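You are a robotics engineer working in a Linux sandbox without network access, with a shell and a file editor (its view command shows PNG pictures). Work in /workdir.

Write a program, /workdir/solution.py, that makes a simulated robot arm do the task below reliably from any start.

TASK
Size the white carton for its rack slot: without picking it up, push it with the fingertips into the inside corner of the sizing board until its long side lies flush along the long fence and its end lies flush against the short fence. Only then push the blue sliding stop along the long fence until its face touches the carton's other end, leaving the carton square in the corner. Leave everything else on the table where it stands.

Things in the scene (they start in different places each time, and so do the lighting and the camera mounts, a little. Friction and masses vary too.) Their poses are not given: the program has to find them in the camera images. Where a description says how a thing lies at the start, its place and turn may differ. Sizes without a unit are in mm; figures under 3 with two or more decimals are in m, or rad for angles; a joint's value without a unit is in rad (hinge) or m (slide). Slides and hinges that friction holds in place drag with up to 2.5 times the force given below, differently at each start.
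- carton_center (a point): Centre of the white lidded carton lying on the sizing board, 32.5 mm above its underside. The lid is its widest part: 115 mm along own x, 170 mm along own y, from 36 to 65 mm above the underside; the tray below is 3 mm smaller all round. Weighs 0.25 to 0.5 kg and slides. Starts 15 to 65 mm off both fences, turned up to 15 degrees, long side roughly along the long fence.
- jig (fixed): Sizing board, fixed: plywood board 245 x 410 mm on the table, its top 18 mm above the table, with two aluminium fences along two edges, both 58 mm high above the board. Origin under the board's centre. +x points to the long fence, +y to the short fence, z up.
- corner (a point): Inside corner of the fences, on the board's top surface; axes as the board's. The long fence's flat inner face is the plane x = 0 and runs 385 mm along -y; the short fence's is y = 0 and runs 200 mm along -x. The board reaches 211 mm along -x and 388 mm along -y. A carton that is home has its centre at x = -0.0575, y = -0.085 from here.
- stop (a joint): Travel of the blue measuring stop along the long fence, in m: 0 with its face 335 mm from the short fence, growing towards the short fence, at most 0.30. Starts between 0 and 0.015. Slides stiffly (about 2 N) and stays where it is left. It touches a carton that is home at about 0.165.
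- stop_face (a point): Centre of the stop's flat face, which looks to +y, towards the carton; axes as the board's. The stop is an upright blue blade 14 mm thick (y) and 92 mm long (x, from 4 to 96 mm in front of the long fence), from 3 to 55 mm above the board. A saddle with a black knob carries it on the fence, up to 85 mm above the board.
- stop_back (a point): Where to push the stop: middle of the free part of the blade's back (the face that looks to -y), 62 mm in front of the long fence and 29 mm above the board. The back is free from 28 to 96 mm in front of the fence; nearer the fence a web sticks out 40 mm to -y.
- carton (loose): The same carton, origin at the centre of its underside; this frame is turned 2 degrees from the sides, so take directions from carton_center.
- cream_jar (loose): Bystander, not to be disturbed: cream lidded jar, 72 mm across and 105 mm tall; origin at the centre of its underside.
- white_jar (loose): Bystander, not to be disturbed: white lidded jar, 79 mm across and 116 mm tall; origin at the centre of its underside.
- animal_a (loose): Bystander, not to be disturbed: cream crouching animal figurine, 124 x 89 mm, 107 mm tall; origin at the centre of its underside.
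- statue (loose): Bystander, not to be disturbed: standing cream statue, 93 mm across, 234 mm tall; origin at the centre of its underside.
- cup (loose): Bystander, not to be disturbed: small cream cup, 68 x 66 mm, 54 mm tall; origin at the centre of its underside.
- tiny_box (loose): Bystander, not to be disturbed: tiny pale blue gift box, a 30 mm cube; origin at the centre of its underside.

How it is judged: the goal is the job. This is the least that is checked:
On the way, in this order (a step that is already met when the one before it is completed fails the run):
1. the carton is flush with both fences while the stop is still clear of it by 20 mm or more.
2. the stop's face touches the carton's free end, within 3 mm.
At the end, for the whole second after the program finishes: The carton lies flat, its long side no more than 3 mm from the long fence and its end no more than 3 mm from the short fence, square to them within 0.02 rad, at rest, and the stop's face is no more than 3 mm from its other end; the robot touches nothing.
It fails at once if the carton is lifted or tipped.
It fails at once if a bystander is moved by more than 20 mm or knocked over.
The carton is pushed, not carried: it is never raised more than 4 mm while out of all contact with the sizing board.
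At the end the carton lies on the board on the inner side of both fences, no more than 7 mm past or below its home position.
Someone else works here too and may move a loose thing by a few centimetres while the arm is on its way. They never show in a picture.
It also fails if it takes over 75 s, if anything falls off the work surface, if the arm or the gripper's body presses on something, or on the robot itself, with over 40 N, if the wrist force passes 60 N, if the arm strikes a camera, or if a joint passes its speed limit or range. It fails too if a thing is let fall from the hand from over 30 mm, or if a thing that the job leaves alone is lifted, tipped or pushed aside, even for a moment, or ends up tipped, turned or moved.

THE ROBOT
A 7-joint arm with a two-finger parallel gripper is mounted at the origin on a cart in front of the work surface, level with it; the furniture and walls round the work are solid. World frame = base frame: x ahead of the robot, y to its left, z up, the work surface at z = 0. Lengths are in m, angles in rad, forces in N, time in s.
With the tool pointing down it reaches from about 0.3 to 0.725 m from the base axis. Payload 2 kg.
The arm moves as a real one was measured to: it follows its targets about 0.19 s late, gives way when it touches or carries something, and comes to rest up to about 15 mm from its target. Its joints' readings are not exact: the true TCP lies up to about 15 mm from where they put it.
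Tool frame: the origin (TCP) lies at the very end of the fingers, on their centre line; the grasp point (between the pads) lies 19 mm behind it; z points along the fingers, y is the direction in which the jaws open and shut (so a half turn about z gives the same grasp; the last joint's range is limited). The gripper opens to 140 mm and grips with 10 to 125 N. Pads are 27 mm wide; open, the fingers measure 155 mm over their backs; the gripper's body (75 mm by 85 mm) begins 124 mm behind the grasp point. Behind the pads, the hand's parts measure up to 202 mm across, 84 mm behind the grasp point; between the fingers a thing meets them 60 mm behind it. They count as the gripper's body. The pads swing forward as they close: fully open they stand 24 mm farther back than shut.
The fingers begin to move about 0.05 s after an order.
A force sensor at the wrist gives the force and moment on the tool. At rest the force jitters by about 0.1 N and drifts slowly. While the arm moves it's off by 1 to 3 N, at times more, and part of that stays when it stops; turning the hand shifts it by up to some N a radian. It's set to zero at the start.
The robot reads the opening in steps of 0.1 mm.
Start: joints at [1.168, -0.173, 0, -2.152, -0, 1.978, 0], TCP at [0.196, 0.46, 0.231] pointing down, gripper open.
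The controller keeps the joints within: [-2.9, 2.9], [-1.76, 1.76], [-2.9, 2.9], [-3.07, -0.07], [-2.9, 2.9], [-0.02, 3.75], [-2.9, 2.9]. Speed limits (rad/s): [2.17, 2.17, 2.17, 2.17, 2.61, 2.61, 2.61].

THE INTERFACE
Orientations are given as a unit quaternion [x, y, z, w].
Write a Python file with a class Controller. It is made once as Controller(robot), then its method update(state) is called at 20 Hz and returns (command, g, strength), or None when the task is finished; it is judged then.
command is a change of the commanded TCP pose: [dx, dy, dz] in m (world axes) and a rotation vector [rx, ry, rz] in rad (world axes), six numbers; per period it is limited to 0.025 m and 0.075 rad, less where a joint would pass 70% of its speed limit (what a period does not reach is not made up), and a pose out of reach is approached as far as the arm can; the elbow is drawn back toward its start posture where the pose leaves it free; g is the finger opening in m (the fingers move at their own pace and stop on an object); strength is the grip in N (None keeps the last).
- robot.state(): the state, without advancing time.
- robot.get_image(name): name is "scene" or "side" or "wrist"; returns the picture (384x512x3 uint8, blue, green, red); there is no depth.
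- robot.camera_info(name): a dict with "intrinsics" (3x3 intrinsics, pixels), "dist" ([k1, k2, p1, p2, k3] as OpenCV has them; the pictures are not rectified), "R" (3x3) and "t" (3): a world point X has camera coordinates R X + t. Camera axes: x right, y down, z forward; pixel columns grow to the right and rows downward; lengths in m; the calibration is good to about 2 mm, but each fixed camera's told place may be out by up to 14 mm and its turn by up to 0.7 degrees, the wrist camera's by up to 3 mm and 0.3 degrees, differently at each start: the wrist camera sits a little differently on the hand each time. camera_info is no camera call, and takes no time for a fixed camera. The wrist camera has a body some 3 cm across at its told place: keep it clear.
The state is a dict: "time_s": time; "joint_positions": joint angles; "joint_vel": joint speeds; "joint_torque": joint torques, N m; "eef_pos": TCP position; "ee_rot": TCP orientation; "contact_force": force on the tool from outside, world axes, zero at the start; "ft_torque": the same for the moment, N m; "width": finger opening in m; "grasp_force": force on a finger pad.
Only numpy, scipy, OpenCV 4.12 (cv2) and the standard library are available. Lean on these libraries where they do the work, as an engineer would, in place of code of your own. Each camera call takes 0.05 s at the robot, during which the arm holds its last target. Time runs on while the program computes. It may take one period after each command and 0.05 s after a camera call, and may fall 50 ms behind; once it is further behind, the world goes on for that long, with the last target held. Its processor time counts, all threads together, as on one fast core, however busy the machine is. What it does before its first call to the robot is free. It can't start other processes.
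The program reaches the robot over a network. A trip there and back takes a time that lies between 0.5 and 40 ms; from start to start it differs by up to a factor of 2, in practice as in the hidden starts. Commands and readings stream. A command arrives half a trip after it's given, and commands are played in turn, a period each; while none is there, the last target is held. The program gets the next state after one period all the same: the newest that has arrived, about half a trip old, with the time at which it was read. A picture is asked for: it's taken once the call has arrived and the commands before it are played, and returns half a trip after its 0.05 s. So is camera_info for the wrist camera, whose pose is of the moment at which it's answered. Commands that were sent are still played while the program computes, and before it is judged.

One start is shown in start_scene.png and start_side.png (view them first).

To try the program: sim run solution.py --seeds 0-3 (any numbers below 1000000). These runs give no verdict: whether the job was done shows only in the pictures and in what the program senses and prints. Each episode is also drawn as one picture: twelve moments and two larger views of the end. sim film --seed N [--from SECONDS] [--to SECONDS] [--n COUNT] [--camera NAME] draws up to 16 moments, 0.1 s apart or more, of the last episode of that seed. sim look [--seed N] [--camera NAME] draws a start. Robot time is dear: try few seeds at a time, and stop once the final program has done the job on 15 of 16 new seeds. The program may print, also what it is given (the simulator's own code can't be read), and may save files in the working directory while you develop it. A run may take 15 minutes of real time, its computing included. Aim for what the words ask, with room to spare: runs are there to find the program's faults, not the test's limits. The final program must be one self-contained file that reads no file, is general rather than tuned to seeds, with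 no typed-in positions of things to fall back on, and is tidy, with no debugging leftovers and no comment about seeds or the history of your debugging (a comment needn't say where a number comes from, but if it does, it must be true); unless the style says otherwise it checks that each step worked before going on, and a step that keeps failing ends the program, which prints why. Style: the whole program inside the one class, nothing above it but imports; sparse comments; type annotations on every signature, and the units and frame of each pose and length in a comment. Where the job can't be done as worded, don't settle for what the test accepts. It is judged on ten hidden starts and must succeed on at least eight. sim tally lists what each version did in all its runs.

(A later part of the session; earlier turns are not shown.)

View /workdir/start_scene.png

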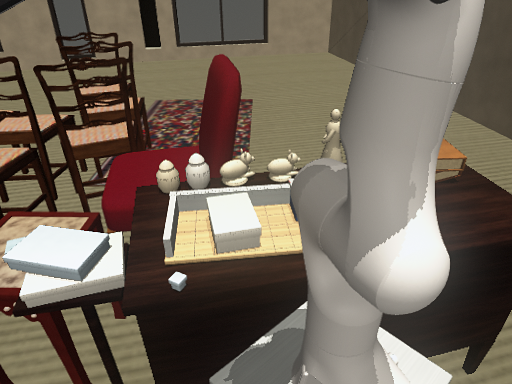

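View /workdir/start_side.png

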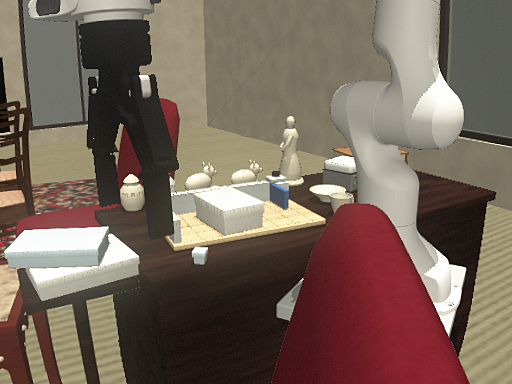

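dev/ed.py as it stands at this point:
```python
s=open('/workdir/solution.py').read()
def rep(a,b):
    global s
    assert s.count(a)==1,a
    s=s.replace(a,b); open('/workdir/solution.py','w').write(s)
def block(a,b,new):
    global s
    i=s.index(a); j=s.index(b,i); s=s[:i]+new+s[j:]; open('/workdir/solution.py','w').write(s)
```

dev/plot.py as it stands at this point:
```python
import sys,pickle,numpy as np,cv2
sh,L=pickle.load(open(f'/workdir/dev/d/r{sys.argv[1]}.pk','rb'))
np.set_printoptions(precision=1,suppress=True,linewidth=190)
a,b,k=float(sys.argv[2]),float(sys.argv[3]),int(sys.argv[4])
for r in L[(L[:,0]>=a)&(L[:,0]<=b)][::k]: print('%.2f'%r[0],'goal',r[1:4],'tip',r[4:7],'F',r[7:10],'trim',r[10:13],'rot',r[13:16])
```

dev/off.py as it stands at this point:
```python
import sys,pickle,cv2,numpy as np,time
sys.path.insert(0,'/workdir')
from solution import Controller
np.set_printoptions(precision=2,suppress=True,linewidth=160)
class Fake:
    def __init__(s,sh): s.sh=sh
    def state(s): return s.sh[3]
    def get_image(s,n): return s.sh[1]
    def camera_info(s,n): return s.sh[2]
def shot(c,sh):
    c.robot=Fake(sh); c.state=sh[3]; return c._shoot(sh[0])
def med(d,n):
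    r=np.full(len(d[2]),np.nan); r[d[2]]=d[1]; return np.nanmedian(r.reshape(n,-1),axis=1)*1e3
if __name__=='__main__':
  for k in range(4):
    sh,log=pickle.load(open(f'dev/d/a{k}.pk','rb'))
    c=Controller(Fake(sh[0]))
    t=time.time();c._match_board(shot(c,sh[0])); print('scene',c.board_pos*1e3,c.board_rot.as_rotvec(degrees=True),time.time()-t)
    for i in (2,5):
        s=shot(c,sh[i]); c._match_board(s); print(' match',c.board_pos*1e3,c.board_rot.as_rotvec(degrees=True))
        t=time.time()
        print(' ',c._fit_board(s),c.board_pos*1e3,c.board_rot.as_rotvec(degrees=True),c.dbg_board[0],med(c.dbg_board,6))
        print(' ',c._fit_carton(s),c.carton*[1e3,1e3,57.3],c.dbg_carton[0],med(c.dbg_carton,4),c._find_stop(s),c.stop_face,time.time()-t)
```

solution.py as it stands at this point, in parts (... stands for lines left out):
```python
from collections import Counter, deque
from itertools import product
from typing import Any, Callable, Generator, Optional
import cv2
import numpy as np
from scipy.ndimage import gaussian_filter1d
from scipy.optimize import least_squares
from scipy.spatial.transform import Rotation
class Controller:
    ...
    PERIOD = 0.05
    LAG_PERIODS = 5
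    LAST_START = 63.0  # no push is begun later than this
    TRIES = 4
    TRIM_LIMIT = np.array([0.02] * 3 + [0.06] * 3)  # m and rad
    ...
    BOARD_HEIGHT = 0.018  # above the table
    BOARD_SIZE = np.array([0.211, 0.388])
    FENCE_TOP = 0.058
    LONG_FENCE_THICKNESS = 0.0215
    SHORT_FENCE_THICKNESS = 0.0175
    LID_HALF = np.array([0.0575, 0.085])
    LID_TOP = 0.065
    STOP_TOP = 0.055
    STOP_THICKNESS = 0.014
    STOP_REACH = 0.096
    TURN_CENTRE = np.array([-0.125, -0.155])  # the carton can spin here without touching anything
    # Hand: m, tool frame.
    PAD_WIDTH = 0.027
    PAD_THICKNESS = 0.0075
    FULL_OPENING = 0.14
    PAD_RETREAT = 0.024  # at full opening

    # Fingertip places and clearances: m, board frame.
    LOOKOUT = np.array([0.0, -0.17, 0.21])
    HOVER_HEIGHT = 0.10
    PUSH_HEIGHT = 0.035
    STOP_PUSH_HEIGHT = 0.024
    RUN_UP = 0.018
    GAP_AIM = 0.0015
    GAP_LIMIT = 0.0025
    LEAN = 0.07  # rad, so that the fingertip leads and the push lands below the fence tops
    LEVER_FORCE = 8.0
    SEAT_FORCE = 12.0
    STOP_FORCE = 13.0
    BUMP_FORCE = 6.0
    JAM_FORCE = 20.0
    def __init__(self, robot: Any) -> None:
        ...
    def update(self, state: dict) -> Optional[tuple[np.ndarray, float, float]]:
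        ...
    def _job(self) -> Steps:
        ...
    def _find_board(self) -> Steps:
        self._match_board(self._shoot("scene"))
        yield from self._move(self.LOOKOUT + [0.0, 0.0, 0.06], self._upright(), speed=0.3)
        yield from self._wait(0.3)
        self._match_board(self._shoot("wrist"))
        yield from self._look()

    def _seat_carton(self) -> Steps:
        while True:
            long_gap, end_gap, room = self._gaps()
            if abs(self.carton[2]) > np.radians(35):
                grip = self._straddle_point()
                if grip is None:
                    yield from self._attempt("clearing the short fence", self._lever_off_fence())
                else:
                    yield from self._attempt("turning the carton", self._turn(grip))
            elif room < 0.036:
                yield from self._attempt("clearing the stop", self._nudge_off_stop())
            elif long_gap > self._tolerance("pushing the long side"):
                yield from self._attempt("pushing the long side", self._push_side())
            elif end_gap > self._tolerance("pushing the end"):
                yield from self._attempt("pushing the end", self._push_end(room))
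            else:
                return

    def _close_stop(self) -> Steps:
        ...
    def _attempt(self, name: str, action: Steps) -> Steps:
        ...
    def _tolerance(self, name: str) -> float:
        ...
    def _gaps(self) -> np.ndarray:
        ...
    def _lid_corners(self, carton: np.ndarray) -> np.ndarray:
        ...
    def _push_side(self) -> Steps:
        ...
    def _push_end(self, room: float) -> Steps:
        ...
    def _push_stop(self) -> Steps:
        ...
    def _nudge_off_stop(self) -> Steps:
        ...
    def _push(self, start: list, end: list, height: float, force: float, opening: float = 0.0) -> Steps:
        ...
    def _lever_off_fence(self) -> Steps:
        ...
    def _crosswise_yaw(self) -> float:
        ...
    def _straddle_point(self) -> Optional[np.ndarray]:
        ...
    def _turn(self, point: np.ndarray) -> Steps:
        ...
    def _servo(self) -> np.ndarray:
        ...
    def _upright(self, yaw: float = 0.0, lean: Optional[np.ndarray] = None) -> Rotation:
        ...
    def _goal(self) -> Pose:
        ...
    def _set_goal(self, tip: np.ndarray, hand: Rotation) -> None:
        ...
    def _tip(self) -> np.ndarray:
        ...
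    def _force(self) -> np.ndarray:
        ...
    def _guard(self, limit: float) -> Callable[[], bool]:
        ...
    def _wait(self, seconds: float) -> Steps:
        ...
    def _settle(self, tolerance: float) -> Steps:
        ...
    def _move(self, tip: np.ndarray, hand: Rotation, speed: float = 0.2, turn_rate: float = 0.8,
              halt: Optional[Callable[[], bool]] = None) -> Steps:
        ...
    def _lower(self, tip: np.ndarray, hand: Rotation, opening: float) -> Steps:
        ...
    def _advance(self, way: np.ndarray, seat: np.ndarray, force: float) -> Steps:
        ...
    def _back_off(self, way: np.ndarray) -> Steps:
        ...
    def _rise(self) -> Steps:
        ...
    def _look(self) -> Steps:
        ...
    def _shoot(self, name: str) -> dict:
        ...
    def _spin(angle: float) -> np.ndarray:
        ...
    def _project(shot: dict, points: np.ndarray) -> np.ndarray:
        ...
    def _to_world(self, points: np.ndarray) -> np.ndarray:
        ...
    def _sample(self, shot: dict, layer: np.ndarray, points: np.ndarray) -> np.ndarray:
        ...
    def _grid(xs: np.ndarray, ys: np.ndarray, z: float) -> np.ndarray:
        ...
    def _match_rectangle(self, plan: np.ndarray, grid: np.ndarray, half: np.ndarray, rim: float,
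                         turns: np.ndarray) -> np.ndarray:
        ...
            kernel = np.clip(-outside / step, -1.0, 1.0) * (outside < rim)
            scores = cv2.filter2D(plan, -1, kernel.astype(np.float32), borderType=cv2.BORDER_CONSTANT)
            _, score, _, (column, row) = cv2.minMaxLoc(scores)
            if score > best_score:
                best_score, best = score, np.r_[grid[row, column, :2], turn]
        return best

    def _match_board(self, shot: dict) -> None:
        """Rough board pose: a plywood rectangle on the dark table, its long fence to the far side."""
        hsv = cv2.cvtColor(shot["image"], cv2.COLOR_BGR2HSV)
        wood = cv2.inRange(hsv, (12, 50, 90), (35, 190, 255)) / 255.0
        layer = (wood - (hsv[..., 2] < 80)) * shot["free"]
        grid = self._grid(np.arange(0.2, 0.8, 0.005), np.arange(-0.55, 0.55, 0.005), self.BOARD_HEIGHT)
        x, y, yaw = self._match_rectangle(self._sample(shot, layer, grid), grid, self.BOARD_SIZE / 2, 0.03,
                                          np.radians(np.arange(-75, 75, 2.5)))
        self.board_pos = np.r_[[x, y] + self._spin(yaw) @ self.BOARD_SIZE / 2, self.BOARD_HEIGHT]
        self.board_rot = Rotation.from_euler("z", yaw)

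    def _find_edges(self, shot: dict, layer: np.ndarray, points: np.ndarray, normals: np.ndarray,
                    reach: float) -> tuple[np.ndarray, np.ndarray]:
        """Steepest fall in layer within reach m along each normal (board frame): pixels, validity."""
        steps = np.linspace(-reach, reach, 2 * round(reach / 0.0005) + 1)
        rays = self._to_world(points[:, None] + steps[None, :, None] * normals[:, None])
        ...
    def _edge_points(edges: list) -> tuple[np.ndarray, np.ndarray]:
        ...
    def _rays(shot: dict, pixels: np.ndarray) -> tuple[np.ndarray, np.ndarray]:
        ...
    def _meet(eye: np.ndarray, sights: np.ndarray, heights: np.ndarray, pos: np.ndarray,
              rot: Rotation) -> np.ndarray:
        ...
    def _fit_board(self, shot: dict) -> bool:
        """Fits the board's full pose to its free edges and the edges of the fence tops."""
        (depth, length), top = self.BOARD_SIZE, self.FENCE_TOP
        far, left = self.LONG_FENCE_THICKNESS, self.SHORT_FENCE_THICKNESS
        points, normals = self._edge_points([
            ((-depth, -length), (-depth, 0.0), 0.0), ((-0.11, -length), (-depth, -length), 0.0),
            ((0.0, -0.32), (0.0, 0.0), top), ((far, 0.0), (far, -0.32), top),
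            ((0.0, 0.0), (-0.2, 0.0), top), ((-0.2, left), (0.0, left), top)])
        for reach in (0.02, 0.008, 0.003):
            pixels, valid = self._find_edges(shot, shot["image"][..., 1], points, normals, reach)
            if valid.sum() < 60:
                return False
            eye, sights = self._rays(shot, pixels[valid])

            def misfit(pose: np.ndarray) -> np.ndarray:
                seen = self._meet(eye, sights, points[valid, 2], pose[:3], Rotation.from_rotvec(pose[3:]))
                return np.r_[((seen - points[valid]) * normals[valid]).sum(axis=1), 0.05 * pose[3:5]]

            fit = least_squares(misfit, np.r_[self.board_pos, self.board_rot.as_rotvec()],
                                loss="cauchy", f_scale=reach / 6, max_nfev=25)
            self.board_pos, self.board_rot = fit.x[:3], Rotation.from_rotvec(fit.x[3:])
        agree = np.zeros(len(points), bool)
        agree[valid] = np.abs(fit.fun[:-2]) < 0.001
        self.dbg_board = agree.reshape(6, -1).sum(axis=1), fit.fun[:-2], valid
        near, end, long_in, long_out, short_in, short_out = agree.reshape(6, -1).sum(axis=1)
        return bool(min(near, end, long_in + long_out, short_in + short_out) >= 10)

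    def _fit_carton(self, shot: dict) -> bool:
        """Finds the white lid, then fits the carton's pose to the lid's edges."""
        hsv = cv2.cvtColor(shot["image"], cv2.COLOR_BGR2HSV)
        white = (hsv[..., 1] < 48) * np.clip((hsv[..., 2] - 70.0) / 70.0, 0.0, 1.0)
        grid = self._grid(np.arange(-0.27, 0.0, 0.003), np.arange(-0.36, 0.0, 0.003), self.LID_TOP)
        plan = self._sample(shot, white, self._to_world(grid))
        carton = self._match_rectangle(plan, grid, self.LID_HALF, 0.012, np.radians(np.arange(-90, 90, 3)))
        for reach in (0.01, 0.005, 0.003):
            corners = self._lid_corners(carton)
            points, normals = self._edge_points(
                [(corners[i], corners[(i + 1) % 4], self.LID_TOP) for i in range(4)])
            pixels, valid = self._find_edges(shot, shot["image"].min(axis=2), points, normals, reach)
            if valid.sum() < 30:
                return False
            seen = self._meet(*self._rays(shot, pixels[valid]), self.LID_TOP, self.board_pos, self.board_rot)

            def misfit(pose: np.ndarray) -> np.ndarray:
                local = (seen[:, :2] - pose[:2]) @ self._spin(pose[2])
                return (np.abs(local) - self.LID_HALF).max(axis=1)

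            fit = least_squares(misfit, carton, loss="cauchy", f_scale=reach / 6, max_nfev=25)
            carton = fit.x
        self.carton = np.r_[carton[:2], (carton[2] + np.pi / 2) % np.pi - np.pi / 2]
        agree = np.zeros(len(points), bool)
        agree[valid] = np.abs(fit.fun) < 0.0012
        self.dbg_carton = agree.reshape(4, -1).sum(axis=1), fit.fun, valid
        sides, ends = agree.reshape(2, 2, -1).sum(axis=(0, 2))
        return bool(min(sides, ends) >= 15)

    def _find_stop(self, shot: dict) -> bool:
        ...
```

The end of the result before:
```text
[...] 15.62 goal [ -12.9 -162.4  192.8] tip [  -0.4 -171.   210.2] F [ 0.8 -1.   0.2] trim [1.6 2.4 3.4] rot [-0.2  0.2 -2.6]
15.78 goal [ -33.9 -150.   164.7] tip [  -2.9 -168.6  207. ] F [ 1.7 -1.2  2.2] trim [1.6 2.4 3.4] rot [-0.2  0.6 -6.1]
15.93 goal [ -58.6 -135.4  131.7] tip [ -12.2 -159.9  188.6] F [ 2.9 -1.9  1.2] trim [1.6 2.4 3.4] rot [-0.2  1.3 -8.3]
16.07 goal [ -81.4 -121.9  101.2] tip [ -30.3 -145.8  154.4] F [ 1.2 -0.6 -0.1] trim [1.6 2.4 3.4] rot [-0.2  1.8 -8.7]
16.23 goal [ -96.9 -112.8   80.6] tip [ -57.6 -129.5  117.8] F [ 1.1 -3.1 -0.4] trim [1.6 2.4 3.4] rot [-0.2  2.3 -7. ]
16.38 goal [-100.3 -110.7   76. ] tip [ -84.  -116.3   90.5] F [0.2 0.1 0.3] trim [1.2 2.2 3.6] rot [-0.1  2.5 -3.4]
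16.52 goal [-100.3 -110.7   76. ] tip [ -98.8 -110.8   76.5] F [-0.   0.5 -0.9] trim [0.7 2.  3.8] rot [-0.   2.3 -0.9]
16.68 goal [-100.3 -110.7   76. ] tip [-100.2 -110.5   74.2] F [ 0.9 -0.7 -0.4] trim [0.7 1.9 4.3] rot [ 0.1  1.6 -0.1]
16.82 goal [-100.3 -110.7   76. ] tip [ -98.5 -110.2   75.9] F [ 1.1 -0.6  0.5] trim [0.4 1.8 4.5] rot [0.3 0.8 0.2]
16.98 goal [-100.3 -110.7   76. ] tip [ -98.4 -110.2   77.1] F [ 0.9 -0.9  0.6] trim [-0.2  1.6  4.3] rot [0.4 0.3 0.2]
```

```bash
cd /workdir; cat > dev/replay.py <<'E'
from off import *
import warnings; warnings.simplefilter('ignore')
for k in sys.argv[1:]:
    sh,L=pickle.load(open(f'dev/d/r{k}.pk','rb'))
    c=Controller(Fake(sh[0])); c._match_board(shot(c,sh[0])); a=c.board_pos.copy(),c.board_rot.as_rotvec(degrees=True)[2]
    c._match_board(shot(c,sh[1])); print(k,'scene',a[0]*1e3,round(a[1]),'wrist',c.board_pos*1e3,c.board_rot.as_rotvec(degrees=True))
    for x in sh[2:]:
        s=shot(c,x); b=c._fit_board(s); d=c._fit_carton(s); e=c._find_stop(s)
        print('  ',int(b),int(d),int(e),c.board_pos*1e3,c.dbg_board[0],c.dbg_carton[0],c.carton*[1e3,1e3,57.3],c._gaps()*1e3)
        if not(b and d and e): c._match_board(s); cv2.imwrite('m2.png',cv2.resize(x[1],None,fx=2,fy=2))
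E
python3 dev/replay.py 1 4 6 84 92 39; sim film --seed 92 --from 8 --to 24 --n 16 --camera side
```

View /workdir/m2.png

```text
1 scene [596.71 -41.14  18.  ] -22 wrist [611.71 -91.14  18.  ] [  0.    0.  -22.5]
   1 1 1 [611.21 -90.1   19.68] [24 30 29 30 30 30] [30 30 29 30] [-127.36 -155.75   -7.73] [81.81 79.25 79.29]
   1 1 1 [611.45 -89.59  20.22] [30 30 14 29 30 30] [ 5 30 29 30] [ -57.77 -145.75   -0.12] [ 0.45 60.88 95.62]
   1 1 1 [611.54 -88.71  18.92] [30 30 16 28 12 30] [25 30 30  2] [-58.57 -85.8    0.  ] [  1.07   0.8  156.7 ]
   1 1 1 [611.65 -88.9   19.93] [30 30 10 23 12 30] [ 2 30 30  3] [-58.55 -85.28  -0.13] [1.24 0.41 0.59]
4 scene [672.69 -71.6   18.  ] -35 wrist [ 681.8  -125.31   18.  ] [  0.    0.  -37.5]
   1 1 1 [ 681.6  -118.02   17.97] [19 30 30 27 30 30] [30 30 30 30] [-119.89 -118.62  -88.12] [ 36.83  63.95 143.11]
   1 1 1 [ 682.26 -117.62   18.4 ] [30 30 30 27 30 30] [30 28 26 29] [-122.86 -166.1    -4.05] [71.52 85.38 67.05]
   1 1 1 [ 682.33 -117.8    18.51] [30 30 13 27 30 30] [ 2 30 30 30] [ -57.65 -162.29    0.11] [ 0.32 77.4  74.1 ]
   1 1 1 [ 682.51 -117.58   18.8 ] [30 30 13 28 30 30] [ 5 30 30 30] [-57.63 -91.95   0.03] [  0.17   6.98 144.52]
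   1 1 1 [ 682.71 -117.63   18.29] [30 30 14 28 13 30] [ 4 30 30  0] [-57.39 -85.48  -0.06] [ -0.01   0.55 151.45]
   1 1 1 [ 682.56 -117.54   19.38] [30 30  9 22 13 30] [ 1 30 30  0] [-57.38 -84.88   0.02] [-0.09 -0.11  0.61]
6 scene [623.21  -8.07  18.  ] -32 wrist [618.21 -48.07  18.  ] [  0.    0.  -32.5]
   1 1 1 [615.91 -46.41  21.85] [20 30 30 28 30 30] [29 30 30 30] [-108.77  -84.01  -87.75] [ 26.09  29.89 180.19]
   1 1 1 [616.27 -46.3   22.65] [27 30 30 28 30 30] [30 30 30 30] [-102.31 -127.45  -62.04] [ 54.2  116.53 106.9 ]
   1 1 1 [616.41 -46.28  22.94] [30 30 30 27 30 30] [29 30 30 30] [-118.51 -139.92   -4.96] [68.58 60.21 94.93]
   1 1 1 [616.26 -46.11  22.67] [30 30 24 27 30 30] [15 30 30 30] [ -58.9  -135.68   -0.9 ] [  2.74  51.6  103.43]
   1 1 1 [616.45 -46.33  22.37] [30 30 18 27 30 30] [ 2 30 30 30] [ -58.07 -135.94   -0.41] [  1.18  51.35 103.65]
   1 1 1 [616.28 -46.1   22.49] [30 30 14 27 13 30] [13 30 30  0] [-57.62 -85.23  -0.08] [  0.24   0.31 154.69]
   1 1 1 [616.5  -46.61  23.7 ] [30 30  9 22 12 30] [ 0 30 30  0] [-57.76 -85.05  -0.02] [0.29 0.07 0.43]
84 scene [612.6   -3.76  18.  ] -25 wrist [637.6  -53.76  18.  ] [  0.   0. -25.]
   1 1 1 [634.4  -48.18  18.71] [30 30 30 27 30 30] [29 30 30 30] [-113.52 -217.67   -3.11] [ 60.72 135.91  25.34]
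   1 1 1 [635.29 -47.19  19.21] [30 30 30 27 30 30] [28 30 30 30] [-115.2  -187.5    -2.03] [ 60.76 104.59  56.51]
   1 1 1 [635.17 -47.28  19.25] [30 30 13 27 30 30] [ 5 30 30 30] [ -57.67 -184.86   -0.02] [ 0.2  99.88 61.12]
   1 1 1 [635.27 -47.43  20.41] [30 30 14 28 14 30] [ 4 30 30  0] [-57.46 -85.05  -0.02] [ -0.01   0.07 160.93]
   1 1 1 [635.29 -47.04  19.5 ] [30 30  9 23 12 30] [ 5 30 30  0] [-57.65 -85.99   0.05] [0.23 1.04 0.46]
92 scene [613.37 -79.74  18.  ] -30 wrist [ 628.21 -138.07   18.  ] [  0.    0.  -32.5]
   1 1 1 [ 628.88 -137.19   18.35] [30 30 30 28 30 30] [30 30 30 12] [-99.48 -78.95  87.96] [ 16.59  24.52 186.55]
   1 1 1 [ 629.54 -137.26   19.09] [28 30 30 27 30 30] [30 29 30 30] [-100.32 -110.75  -68.98] [ 41.62  87.58 130.58]
   1 1 1 [ 629.53 -137.     19.12] [30 30 30 27 30 30] [30 29 30 30] [-120.27 -140.08   -5.85] [71.73 61.38 95.  ]
   1 1 1 [ 629.59 -137.11   19.02] [30 30 13 27 30 30] [ 5 29 30 30] [ -57.29 -135.26   -0.07] [ -0.11  50.32 105.68]
   1 1 1 [ 629.85 -136.83   19.15] [30 30 14 28 13 30] [ 0 30 30  0] [-57.35 -85.51   0.01] [ -0.13   0.52 155.48]
   1 1 1 [ 629.92 -137.11   19.49] [30 30 11 22 13 30] [ 3 30 30  0] [-57.5  -85.41   0.05] [0.07 0.46 0.54]
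39 scene [468.07  13.21  18.  ] 58 wrist [ 653.21 -113.07   18.  ] [  0.    0.  -32.5]
   0 1 1 [ 660.81 -106.04   20.72] [18 30 29 27  0  0] [30 30 30 30] [-114.84 -270.26   86.49] [ 33.52 218.08  25.63]
   1 1 1 [ 639.92 -139.08   21.16] [19 30 30 30 30 30] [29 30 30 30] [-114.95 -231.92   86.52] [ 33.61 179.7   26.02]
   1 1 1 [ 639.71 -137.96   20.38] [30 30 30 27 30 30] [28 30 29 30] [-121.29 -152.22    4.83] [71.15 72.36 79.24]
   1 1 1 [ 639.68 -138.12   20.54] [30 30 16 27 30 30] [ 4 30 27 30] [ -57.79 -157.16   -0.55] [ 1.11 72.72 78.29]
   1 1 1 [ 639.83 -138.04   21.38] [30 30 14 28 12 30] [ 2 30 25  0] [-57.64 -85.04   0.29] [  0.58   0.33 150.17]
   1 1 1 [ 639.88 -137.98   20.97] [30 30 10 23 13 30] [ 1 30 26  0] [-57.36 -85.17   0.09] [-0.01  0.26  0.24]
picture: /workdir/pics/part_0_92.png
```

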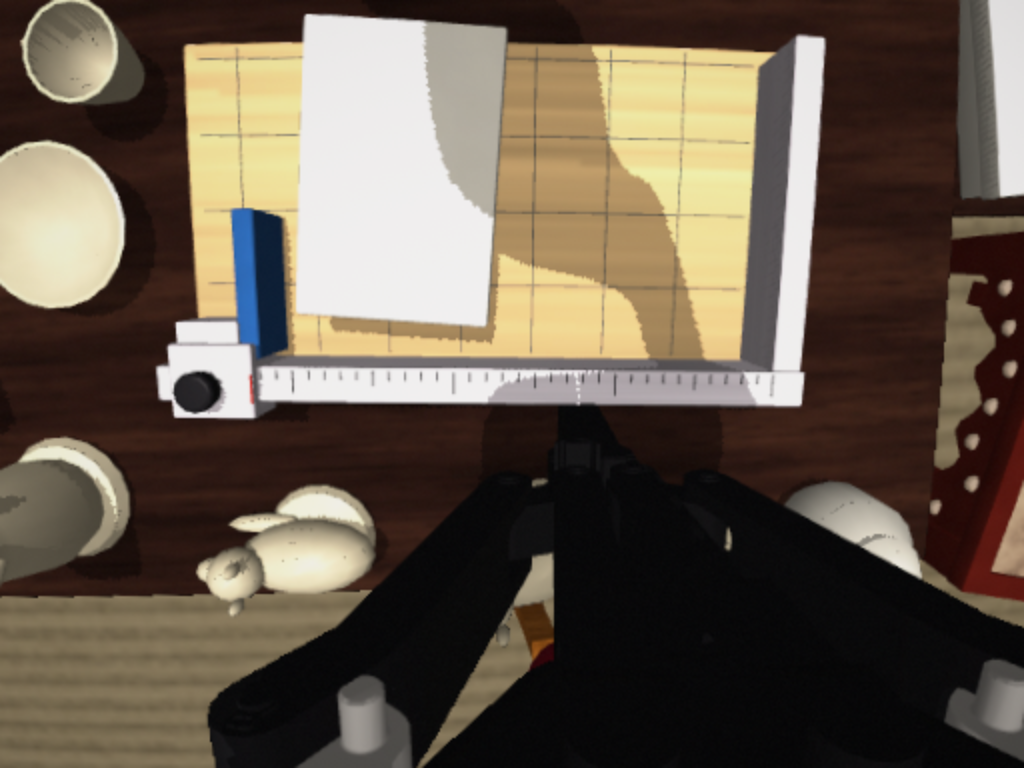

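```bash
cd /workdir; for s in $(seq 36 115); do p=$(sim look --seed $s --camera side | awk '{print $2}'); cp $p dev/d/side_$s.png; done
cat > dev/e4.py <<'E'
from ed import *
rep('self._match_board(self._shoot("scene"))','self._match_board(self._shoot("scene"), self._shoot("side"))')
block("    def _match_board","        self.board_pos = np.r_[[x, y]",'''    def _match_board(self, *shots: dict) -> None:
        """Rough board pose: a plywood rectangle on the dark table, its long fence to the far side."""
        grid = self._grid(np.arange(0.2, 0.8, 0.005), np.arange(-0.55, 0.55, 0.005), self.BOARD_HEIGHT)
        plan = np.zeros(grid.shape[:2], np.float32)
        for shot in shots:
            hsv = cv2.cvtColor(shot["image"], cv2.COLOR_BGR2HSV)
            wood = cv2.inRange(hsv, (12, 50, 90), (35, 190, 255)) / 255.0
            plan += self._sample(shot, (wood - (hsv[..., 2] < 80)) * shot["free"], grid)
        x, y, yaw = self._match_rectangle(plan, grid, self.BOARD_SIZE / 2, 0.03,
                                          np.radians(np.arange(-75, 75, 2.5)))
''')
E
python3 dev/e4.py; cat > dev/co.py <<'E'
from off import *
sh,_=pickle.load(open('dev/d/a3.pk','rb'))
c=Controller(Fake(sh[0])); out=[]
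for k in range(36,116):
    a=shot(c,('scene',cv2.imread(f'dev/d/look_{k}.png'))+sh[0][2:]); b=shot(c,('side',cv2.imread(f'dev/d/side_{k}.png'))+sh[1][2:])
    r=[]
    for x in ((a,),(b,),(a,b)):
        c._match_board(*x); r+=[*c.board_pos[:2]*1e3,c.board_rot.as_rotvec(degrees=True)[2]]
    out.append(r)
out=np.array(out); print(np.percentile(out,[0,2,10,50,90,98,100],axis=0))
print([(k+36,o) for k,o in enumerate(out) if abs(o[8]+30)>15])
E
python3 dev/co.py
```

View /workdir/pics/part_0_92.png

```text
[[ 454.74 -126.63  -37.5   234.2  -521.69  -75.    435.31 -536.69  -75.  ]
 [ 553.35 -110.07  -35.    252.9  -331.71  -59.05  537.93 -227.1   -47.1 ]
 [ 587.51  -79.88  -32.5   538.34 -179.24  -42.5   556.38 -107.6   -40.  ]
 [ 622.43  -27.94  -27.5   600.52  -24.74  -32.5   612.4   -17.7   -30.  ]
 [ 672.68   18.59  -22.5   686.33   63.86   27.5   672.76   41.45  -22.25]
 [ 694.76   37.34  -18.95  788.35  697.62   50.    728.79   57.34   28.15]
 [ 718.21   48.86   60.    829.7   705.52   50.    824.7    61.24   52.5 ]]
[(36, array([ 588.16,  -16.63,  -27.5 ,  669.  , -179.21,   27.5 ,  708.63, -229.59,   25.  ])), (39, array([454.74,   8.37,  60.  , 596.8 , -95.31, -37.5 , 435.31,  36.8 ,  52.5 ])), (47, array([ 633.21,  -98.07,  -32.5 ,  611.78, -107.42,  -45.  ,  616.78, -107.42,  -45.  ])), (52, array([ 593.21,  -78.07,  -32.5 ,  571.78, -117.42,  -45.  ,  576.78, -117.42,  -45.  ])), (67, array([658.21, -13.07, -32.5 , 562.69,   8.4 , -35.  , 577.12,  50.08, -15.  ])), (71, array([ 591.71,  -46.14,  -22.5 ,  751.01, -197.76,   12.5 ,  731.69, -225.3 ,   15.  ])), (98, array([ 633.37,    0.26,  -30.  ,  645.15, -180.57,   35.  ,  659.74, -189.7 ,   32.5 ])), (99, array([ 605.49,  -43.78,  -20.  ,  712.79, -171.62,   20.  ,  726.69, -175.3 ,   15.  ])), (105, array([ 603.16,   28.37,  -27.5 ,  707.28, -168.25,   17.5 ,  824.7 , -536.69,  -75.  ])), (112, array([602.69, -21.6 , -35.  , 611.78,  -2.42, -45.  , 616.43, -36.12, -50.  ]))]
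```

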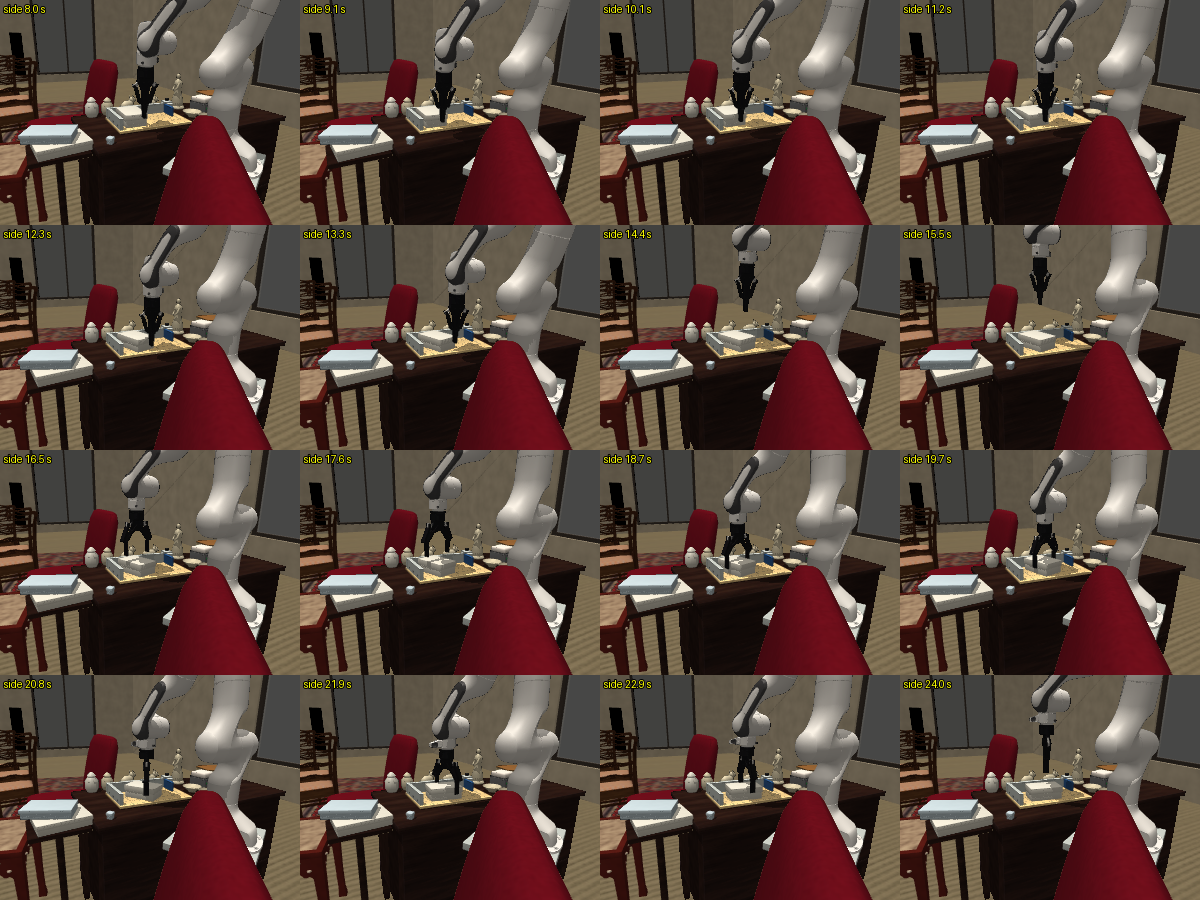

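```bash
cd /workdir; cat > dev/e5.py <<'E'
from ed import *
rep('self._match_board(self._shoot("scene"), self._shoot("side"))','self._match_board(self._shoot("scene"))')
block("    def _match_board","        self.board_pos = np.r_[[x, y]",'''    def _match_board(self, shot: dict) -> None:
        """Rough board pose: a plywood rectangle on the dark table."""
        hsv = cv2.cvtColor(shot["image"], cv2.COLOR_BGR2HSV)
        wood = cv2.inRange(hsv, (12, 50, 90), (35, 190, 255)) / 255.0
        layer = (wood - (hsv[..., 2] < 80)) * shot["free"]
        grid = self._grid(np.arange(0.2, 0.8, 0.005), np.arange(-0.55, 0.55, 0.005), self.BOARD_HEIGHT)
        x, y, yaw = self._match_rectangle(self._sample(shot, layer, grid), grid, self.BOARD_SIZE / 2, 0.03,
                                          np.radians(np.arange(-90, 90, 2.5)))
        # A partly hidden board can match a quarter turn off; the long fence is on the far side.
        yaw -= np.pi / 2 * np.round((yaw - np.arctan2(y, x)) / (np.pi / 2))
''')
rep("np.array([0.0, -0.17, 0.21])","np.array([0.0, -0.155, 0.21])")
rep("        self.dbg_board = agree.reshape(6, -1).sum(axis=1), fit.fun[:-2], valid\n","")
rep("        self.dbg_carton = agree.reshape(4, -1).sum(axis=1), fit.fun, valid\n","")
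rep("grip = self._straddle_point()\n                if grip is None","point = self._straddle_point()\n                if point is None")
rep("self._turn(grip)","self._turn(point)")
E
python3 dev/e5.py
python3 - <<'E'
s=open('/workdir/dev/off.py').read()
s=s.replace("from solution import Controller","""src=open('/workdir/solution.py').read()
src=src.replace("        near, end, long_in","        self.dbg_board = agree.reshape(6, -1).sum(axis=1), fit.fun[:-2], valid\\n        near, end, long_in").replace("        sides, ends =","        self.dbg_carton = agree.reshape(4, -1).sum(axis=1), fit.fun, valid\\n        sides, ends =")
exec(src)""")
open('/workdir/dev/off.py','w').write(s)
s=open('/workdir/dev/co.py').read().replace("((a,),(b,),(a,b))","((a,),)").replace("o[8]","o[2]")
open('/workdir/dev/co.py','w').write(s)
E
python3 dev/co.py
cat solution.py dev/tail.py > dev/moved.py; cat >> dev/moved.py <<'E'
    def _fit_carton(s,shot):
        ok=super()._fit_carton(shot)
        if ok and not s.tries: s.carton=s.carton+[0.04,0,0]
        return ok
E
sim run dev/moved.py --seeds 25; cp dev/d/last.pk dev/d/r25.pk; python3 dev/plot.py 25 7 10 1
```

```text
[[ 546.71 -126.63  -37.5 ]
 [ 560.22 -110.07  -35.  ]
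 [ 587.69  -79.88  -32.5 ]
 [ 625.38  -30.44  -27.5 ]
 [ 673.37   18.59  -22.5 ]
 [ 706.26   37.34  -20.  ]
 [ 758.37   48.86  -17.5 ]]
[]
seed 25: ran (40.57 s, 0.69 s of it while the program computed)
  peaks (forces smoothed over 0.04 s; joint_speed as a share of its limit): {'wrist_N': 26.99, 'joint_speed': 0.55}
  printed:
       look t=4.8 n=3 board [589.6 -82.6  19.3] [ -1.1  -0.9 -32.3] carton [ -70.2 -154.9   -8.6] gaps [26.  79.4 86. ]
    4.8 s: pushing the long side
    The fingers met something on the way down.
       look t=10.1 n=4 board [589.8 -82.2  20.4] [ -0.9  -0.9 -32.3] carton [-108.3 -154.3   -8.6] gaps [64.2 78.8 86.6]
    10.1 s: pushing the long side
       contact z 31.2..34.2 (first 34.2) Fz -1.4..8.7 slideF 6.6 seat err -2.4
       seat tip [-130.9 -151.2   31.7] goal [-108.7 -154.3   30.6] F [-12.4  -0.9   8.7]
       look t=18.9 n=5 board [590.  -81.9  19.7] [ -1.   -0.9 -32.3] carton [ -58.  -147.2   -0. ] gaps [  0.5  62.2 101.3]
    18.9 s: pushing the end
       contact z 37.5..38.2 (first 37.5) Fz -0.7..5.8 slideF 2.1 seat err 4.9
       seat tip [ -66.2 -172.5   38.3] goal [ -62.6 -150.8   35. ] F [ -3.3 -11.4   5.4]
       look t=27.9 n=6 board [589.8 -82.2  20.7] [ -0.7  -0.9 -32.3] carton [-59.3 -85.5   0. ] gaps [  1.8   0.5 163. ]
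    27.9 s: pushing the stop
       contact z 21.4..23.6 (first 21.4) Fz -1.4..5.3 slideF 4.1 seat err 5.1
       seat tip [ -61.7 -186.4   23.6] goal [ -65.  -163.6   24. ] F [  0.  -12.8   2.4]
       look t=39.0 n=7 board [590.  -82.2  20.1] [ -0.8  -0.9 -32.3] carton [-59.2 -85.5  -0.2] gaps [ 2.   0.7 -0.2]
    Done: gaps to long fence, short fence, stop (mm): [ 2.   0.7 -0.2]
seed 25 drawn, picture: /workdir/pics/film_12_25.png
1 run
7.01 goal [-171.2 -154.9   95.2] tip [-172.8 -153.7   95.9] F [-0.4  0.4  0.3] trim [ 2.8 -2.6  2.2] rot [ 0.1 -0.3 -0. ]
7.06 goal [-171.2 -154.9   94.1] tip [-172.7 -154.    95.9] F [-0.4  0.2 -0. ] trim [ 3.  -2.6  2.2] rot [ 0.1 -0.3 -0.1]
7.11 goal [-171.2 -154.9   92.3] tip [-172.6 -154.3   95.9] F [-0.4  0.5  0.1] trim [ 3.1 -2.7  2.2] rot [ 0.  -0.3 -0.1]
7.16 goal [-171.2 -154.9   89.9] tip [-172.6 -154.5   95.9] F [-0.2  0.6  0.2] trim [ 3.3 -2.7  2.2] rot [ 0.  -0.3 -0.1]
7.21 goal [-171.2 -154.9   87. ] tip [-172.5 -154.7   95.9] F [-0.2  0.6  0.4] trim [ 3.4 -2.7  2.2] rot [-0.  -0.3 -0.2]
7.26 goal [-171.2 -154.9   83.7] tip [-172.4 -154.8   95.9] F [-0.4  0.4  0.4] trim [ 3.5 -2.7  2.2] rot [-0.  -0.3 -0.2]
7.31 goal [-171.2 -154.9   80. ] tip [-172.2 -154.8   95.9] F [-0.3  0.7  0.6] trim [ 3.6 -2.8  2.2] rot [-0.  -0.4 -0.2]
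7.36 goal [-171.2 -154.9   76.1] tip [-171.9 -154.7   95.5] F [-0.3  0.3  0.7] trim [ 3.7 -2.8  2.2] rot [-0.  -0.5 -0.2]
7.41 goal [-171.2 -154.9   71.9] tip [-171.6 -154.6   94.4] F [-0.5  0.   0.5] trim [ 3.7 -2.8  2.2] rot [ 0.  -0.6 -0.2]
7.46 goal [-171.2 -154.9   67.5] tip [-171.4 -154.5   92.6] F [-0.7  0.5  0.8] trim [ 3.7 -2.8  2.2] rot [ 0.  -0.6 -0.2]
7.51 goal [-171.2 -154.9   63.1] tip [-171.3 -154.5   89.9] F [-0.5  1.   0.6] trim [ 3.7 -2.9  2.2] rot [ 0.1 -0.7 -0.2]
7.56 goal [-171.2 -154.9   58.7] tip [-171.4 -154.4   86.5] F [-0.2  0.6  1. ] trim [ 3.7 -2.9  2.2] rot [ 0.1 -0.7 -0.2]
7.61 goal [-171.2 -154.9   54.3] tip [-171.6 -154.5   82.3] F [-0.   0.3  0. ] trim [ 3.8 -2.9  2.2] rot [ 0.1 -0.7 -0.2]
7.66 goal [-171.2 -154.9   50.1] tip [-171.9 -154.6   77.7] F [ 0.   0.7 -1. ] trim [ 3.8 -3.   2.2] rot [ 0.1 -0.6 -0.2]
7.71 goal [-171.2 -154.9   46.1] tip [-172.2 -154.8   72.7] F [-0.4  0.8 -1.1] trim [ 3.9 -3.   2.2] rot [ 0.1 -0.6 -0.2]
7.76 goal [-171.2 -154.9   42.5] tip [-172.5 -155.    67.8] F [-0.6 -0.2 -0.6] trim [ 4.1 -3.   2.2] rot [ 0.1 -0.5 -0.2]
7.81 goal [-171.2 -154.9   39.1] tip [-171.5 -154.8   66.6] F [-5.4 -0.8 15.7] trim [ 4.1 -3.   2.2] rot [ 0.  -0.5 -0.2]
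7.86 goal [-171.  -154.8   69. ] tip [-171.  -154.8   66.6] F [-8.3 -0.7 19.1] trim [ 4.1 -3.   2.2] rot [ 0.  -0.6 -0.1]
7.91 goal [-171.  -154.8   75.2] tip [-171.  -154.7   66.6] F [-9.4 -1.5 21.6] trim [ 4.1 -3.   2.2] rot [ 0.  -0.6 -0.1]
7.96 goal [-171.  -154.8   83.7] tip [-171.  -154.7   66.5] F [-11.8  -1.7  26.6] trim [ 4.1 -3.   2.2] rot [ 0.  -0.6 -0.1]
8.01 goal [-171.  -154.8   92.9] tip [-170.8 -154.6   66.7] F [-5.2 -1.  13.3] trim [ 4.1 -3.   2.2] rot [ 0.  -0.6 -0.1]
8.06 goal [-171.  -154.8  101.4] tip [-170.5 -154.6   67. ] F [-3.5 -0.2  6.5] trim [ 4.1 -3.   2.2] rot [ 0.  -0.7 -0.1]
8.11 goal [-171.  -154.8  107.6] tip [-170.6 -154.7   67.2] F [-1.5  0.7  1.7] trim [ 4.1 -3.   2.2] rot [ 0.  -0.6 -0.1]
8.16 goal [-171.  -154.8  110. ] tip [-170.5 -154.8   68. ] F [-0.4  0.4 -0.6] trim [ 4.1 -3.   2.2] rot [-0.  -0.6 -0.1]
8.21 goal [-169.8 -154.8  110.7] tip [-170.4 -155.1   70.1] F [-0.4  0.3 -1.1] trim [ 4.  -2.9  2.2] rot [-0.1 -0.4 -0.2]
8.26 goal [-166.3 -154.8  112.8] tip [-170.1 -155.6   74.2] F [ 0.2 -0.3 -1.2] trim [ 3.4 -2.9  2.4] rot [-0.3 -0.3 -0.2]
8.31 goal [-160.6 -154.8  116.1] tip [-169.5 -156.1   80.8] F [ 0.7  1.6 -0.7] trim [ 2.4 -2.7  3.1] rot [-0.4 -0.3 -0.2]
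8.36 goal [-153.3 -154.8  120.4] tip [-167.9 -156.3   89. ] F [-0.2  0.7 -1.2] trim [ 1.4 -2.6  4.5] rot [-0.5 -0.5 -0.2]
8.41 goal [-144.3 -154.8  125.6] tip [-165.8 -156.3   97.6] F [-0.4  0.7  0.1] trim [ 1.4 -2.6  4.5] rot [-0.6 -0.9 -0.3]
8.46 goal [-134.1 -154.8  131.6] tip [-163.5 -156.3  105.5] F [-0.6 -0.1  0.7] trim [ 1.4 -2.6  4.5] rot [-0.6 -1.4 -0.3]
8.51 goal [-122.8 -154.8  138.2] tip [-161.1 -156.3  112.4] F [-1.   0.5 -0.1] trim [ 1.4 -2.6  4.5] rot [-0.6 -1.9 -0.4]
8.56 goal [-110.8 -154.8  145.2] tip [-158.2 -156.2  118.8] F [-1.2  0.8 -0.5] trim [ 1.4 -2.6  4.5] rot [-0.6 -2.3 -0.5]
8.61 goal [ -98.3 -154.9  152.5] tip [-154.3 -155.9  124.8] F [-2.1  0.3  0.1] trim [ 1.4 -2.6  4.5] rot [-0.6 -2.7 -0.5]
8.66 goal [ -85.5 -154.9  160. ] tip [-149.1 -155.7  130.6] F [-1.7  1.2  1.4] trim [ 1.4 -2.6  4.5] rot [-0.6 -3.2 -0.6]
8.71 goal [ -72.7 -154.9  167.5] tip [-142.3 -155.6  136.4] F [-1.6  0.4  0.8] trim [ 1.4 -2.6  4.5] rot [-0.6 -3.7 -0.6]
8.76 goal [ -60.2 -154.9  174.8] tip [-133.8 -155.8  142.3] F [-2.3  0.8  0.4] trim [ 1.4 -2.6  4.5] rot [-0.6 -4.  -0.7]
8.81 goal [ -48.2 -154.9  181.8] tip [-123.5 -156.4  148.7] F [-2.5 -0.7 -0.5] trim [ 1.4 -2.6  4.5] rot [-0.7 -4.3 -0.7]
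8.86 goal [ -36.9 -154.9  188.4] tip [-111.7 -157.2  155.6] F [-0.   1.1 -0.2] trim [ 1.4 -2.6  4.5] rot [-0.7 -4.4 -0.7]
8.91 goal [ -26.7 -155.   194.4] tip [ -98.6 -158.   163. ] F [-0.2  1.3 -0.3] trim [ 1.4 -2.6  4.5] rot [-0.8 -4.5 -0.7]
8.96 goal [ -17.8 -155.   199.6] tip [ -84.8 -158.7  170.5] F [1.2 1.1 0.5] trim [ 1.4 -2.6  4.5] rot [-0.8 -4.5 -0.8]
9.01 goal [ -10.4 -155.   203.9] tip [ -70.9 -159.4  178. ] F [ 0.1  0.8 -0.4] trim [ 1.4 -2.6  4.5] rot [-0.8 -4.4 -0.8]
9.06 goal [  -4.8 -155.   207.2] tip [ -57.2 -159.8  184.9] F [1.2 0.8 0.2] trim [ 1.4 -2.6  4.5] rot [-0.8 -4.2 -0.9]
9.11 goal [  -1.2 -155.   209.3] tip [ -44.4 -160.   191.1] F [ 1.  -0.1 -1.1] trim [ 1.4 -2.6  4.5] rot [-0.9 -3.9 -1. ]
9.16 goal [   0. -155.  210.] tip [ -32.8 -159.9  196.4] F [ 0.2 -0.1  0.4] trim [ 1.4 -2.6  4.5] rot [-0.9 -3.6 -1. ]
9.21 goal [   0. -155.  210.] tip [ -22.6 -159.6  200.6] F [1.6 0.2 0.4] trim [ 1.5 -2.1  4.2] rot [-1.  -3.2 -1. ]
9.26 goal [   0. -155.  210.] tip [ -14.1 -159.2  203.7] F [1.  0.5 0.3] trim [ 1.6 -1.7  4.1] rot [-1.1 -2.9 -1. ]
9.31 goal [   0. -155.  210.] tip [  -7.4 -158.7  205.7] F [1.2 1.  0.5] trim [ 1.6 -1.3  4.1] rot [-1.2 -2.6 -1. ]
9.36 goal [   0. -155.  210.] tip [  -2.5 -158.2  206.8] F [1.4 1.  0.8] trim [ 1.6 -1.   4.2] rot [-1.2 -2.3 -1. ]
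9.41 goal [   0. -155.  210.] tip [   0.3 -157.7  207.1] F [0.9 0.1 0.7] trim [ 1.5 -0.7  4.5] rot [-1.3 -1.9 -0.9]
9.46 goal [   0. -155.  210.] tip [   1.6 -157.2  207.1] F [0.4 0.4 0.3] trim [ 1.4 -0.5  4.8] rot [-1.3 -1.5 -0.9]
9.51 goal [   0. -155.  210.] tip [   2.  -156.9  207.1] F [ 0.1  0.7 -0.1] trim [ 1.2 -0.3  5.1] rot [-1.2 -1.2 -0.8]
9.56 goal [   0. -155.  210.] tip [   1.8 -156.7  207.3] F [-0.4  0.4 -0.6] trim [ 1.  -0.2  5.3] rot [-1.2 -0.8 -0.7]
9.61 goal [   0. -155.  210.] tip [   1.3 -156.6  207.8] F [-0.2  0.7 -0.3] trim [0.9 0.  5.5] rot [-1.1 -0.6 -0.6]
9.66 goal [   0. -155.  210.] tip [   0.7 -156.7  208.4] F [-0.4  0.5 -0. ] trim [0.8 0.2 5.7] rot [-1.  -0.3 -0.5]
9.71 goal [   0. -155.  210.] tip [   0.  -156.8  209.1] F [-0.3  0.2  0. ] trim [0.8 0.4 5.8] rot [-0.9 -0.2 -0.4]
9.76 goal [   0. -155.  210.] tip [  -0.4 -156.9  209.7] F [-0.4  0.2 -0.1] trim [0.8 0.5 5.8] rot [-0.8 -0.  -0.4]
9.81 goal [   0. -155.  210.] tip [  -0.6 -157.   210.3] F [-0.3  0.4 -0. ] trim [0.9 0.7 5.8] rot [-0.7  0.  -0.3]
9.86 goal [   0. -155.  210.] tip [  -0.7 -157.1  210.7] F [-0.5  0.3 -0.1] trim [1.  1.  5.7] rot [-0.5  0.1 -0.2]
9.91 goal [   0. -155.  210.] tip [  -0.6 -157.1  210.9] F [-0.2  0.4  0.1] trim [1.  1.2 5.6] rot [-0.4  0.1 -0.2]
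9.96 goal [   0. -155.  210.] tip [  -0.5 -157.1  210.9] F [-0.2  0.3  0.1] trim [1.1 1.4 5.6] rot [-0.3  0.2 -0.1]
```

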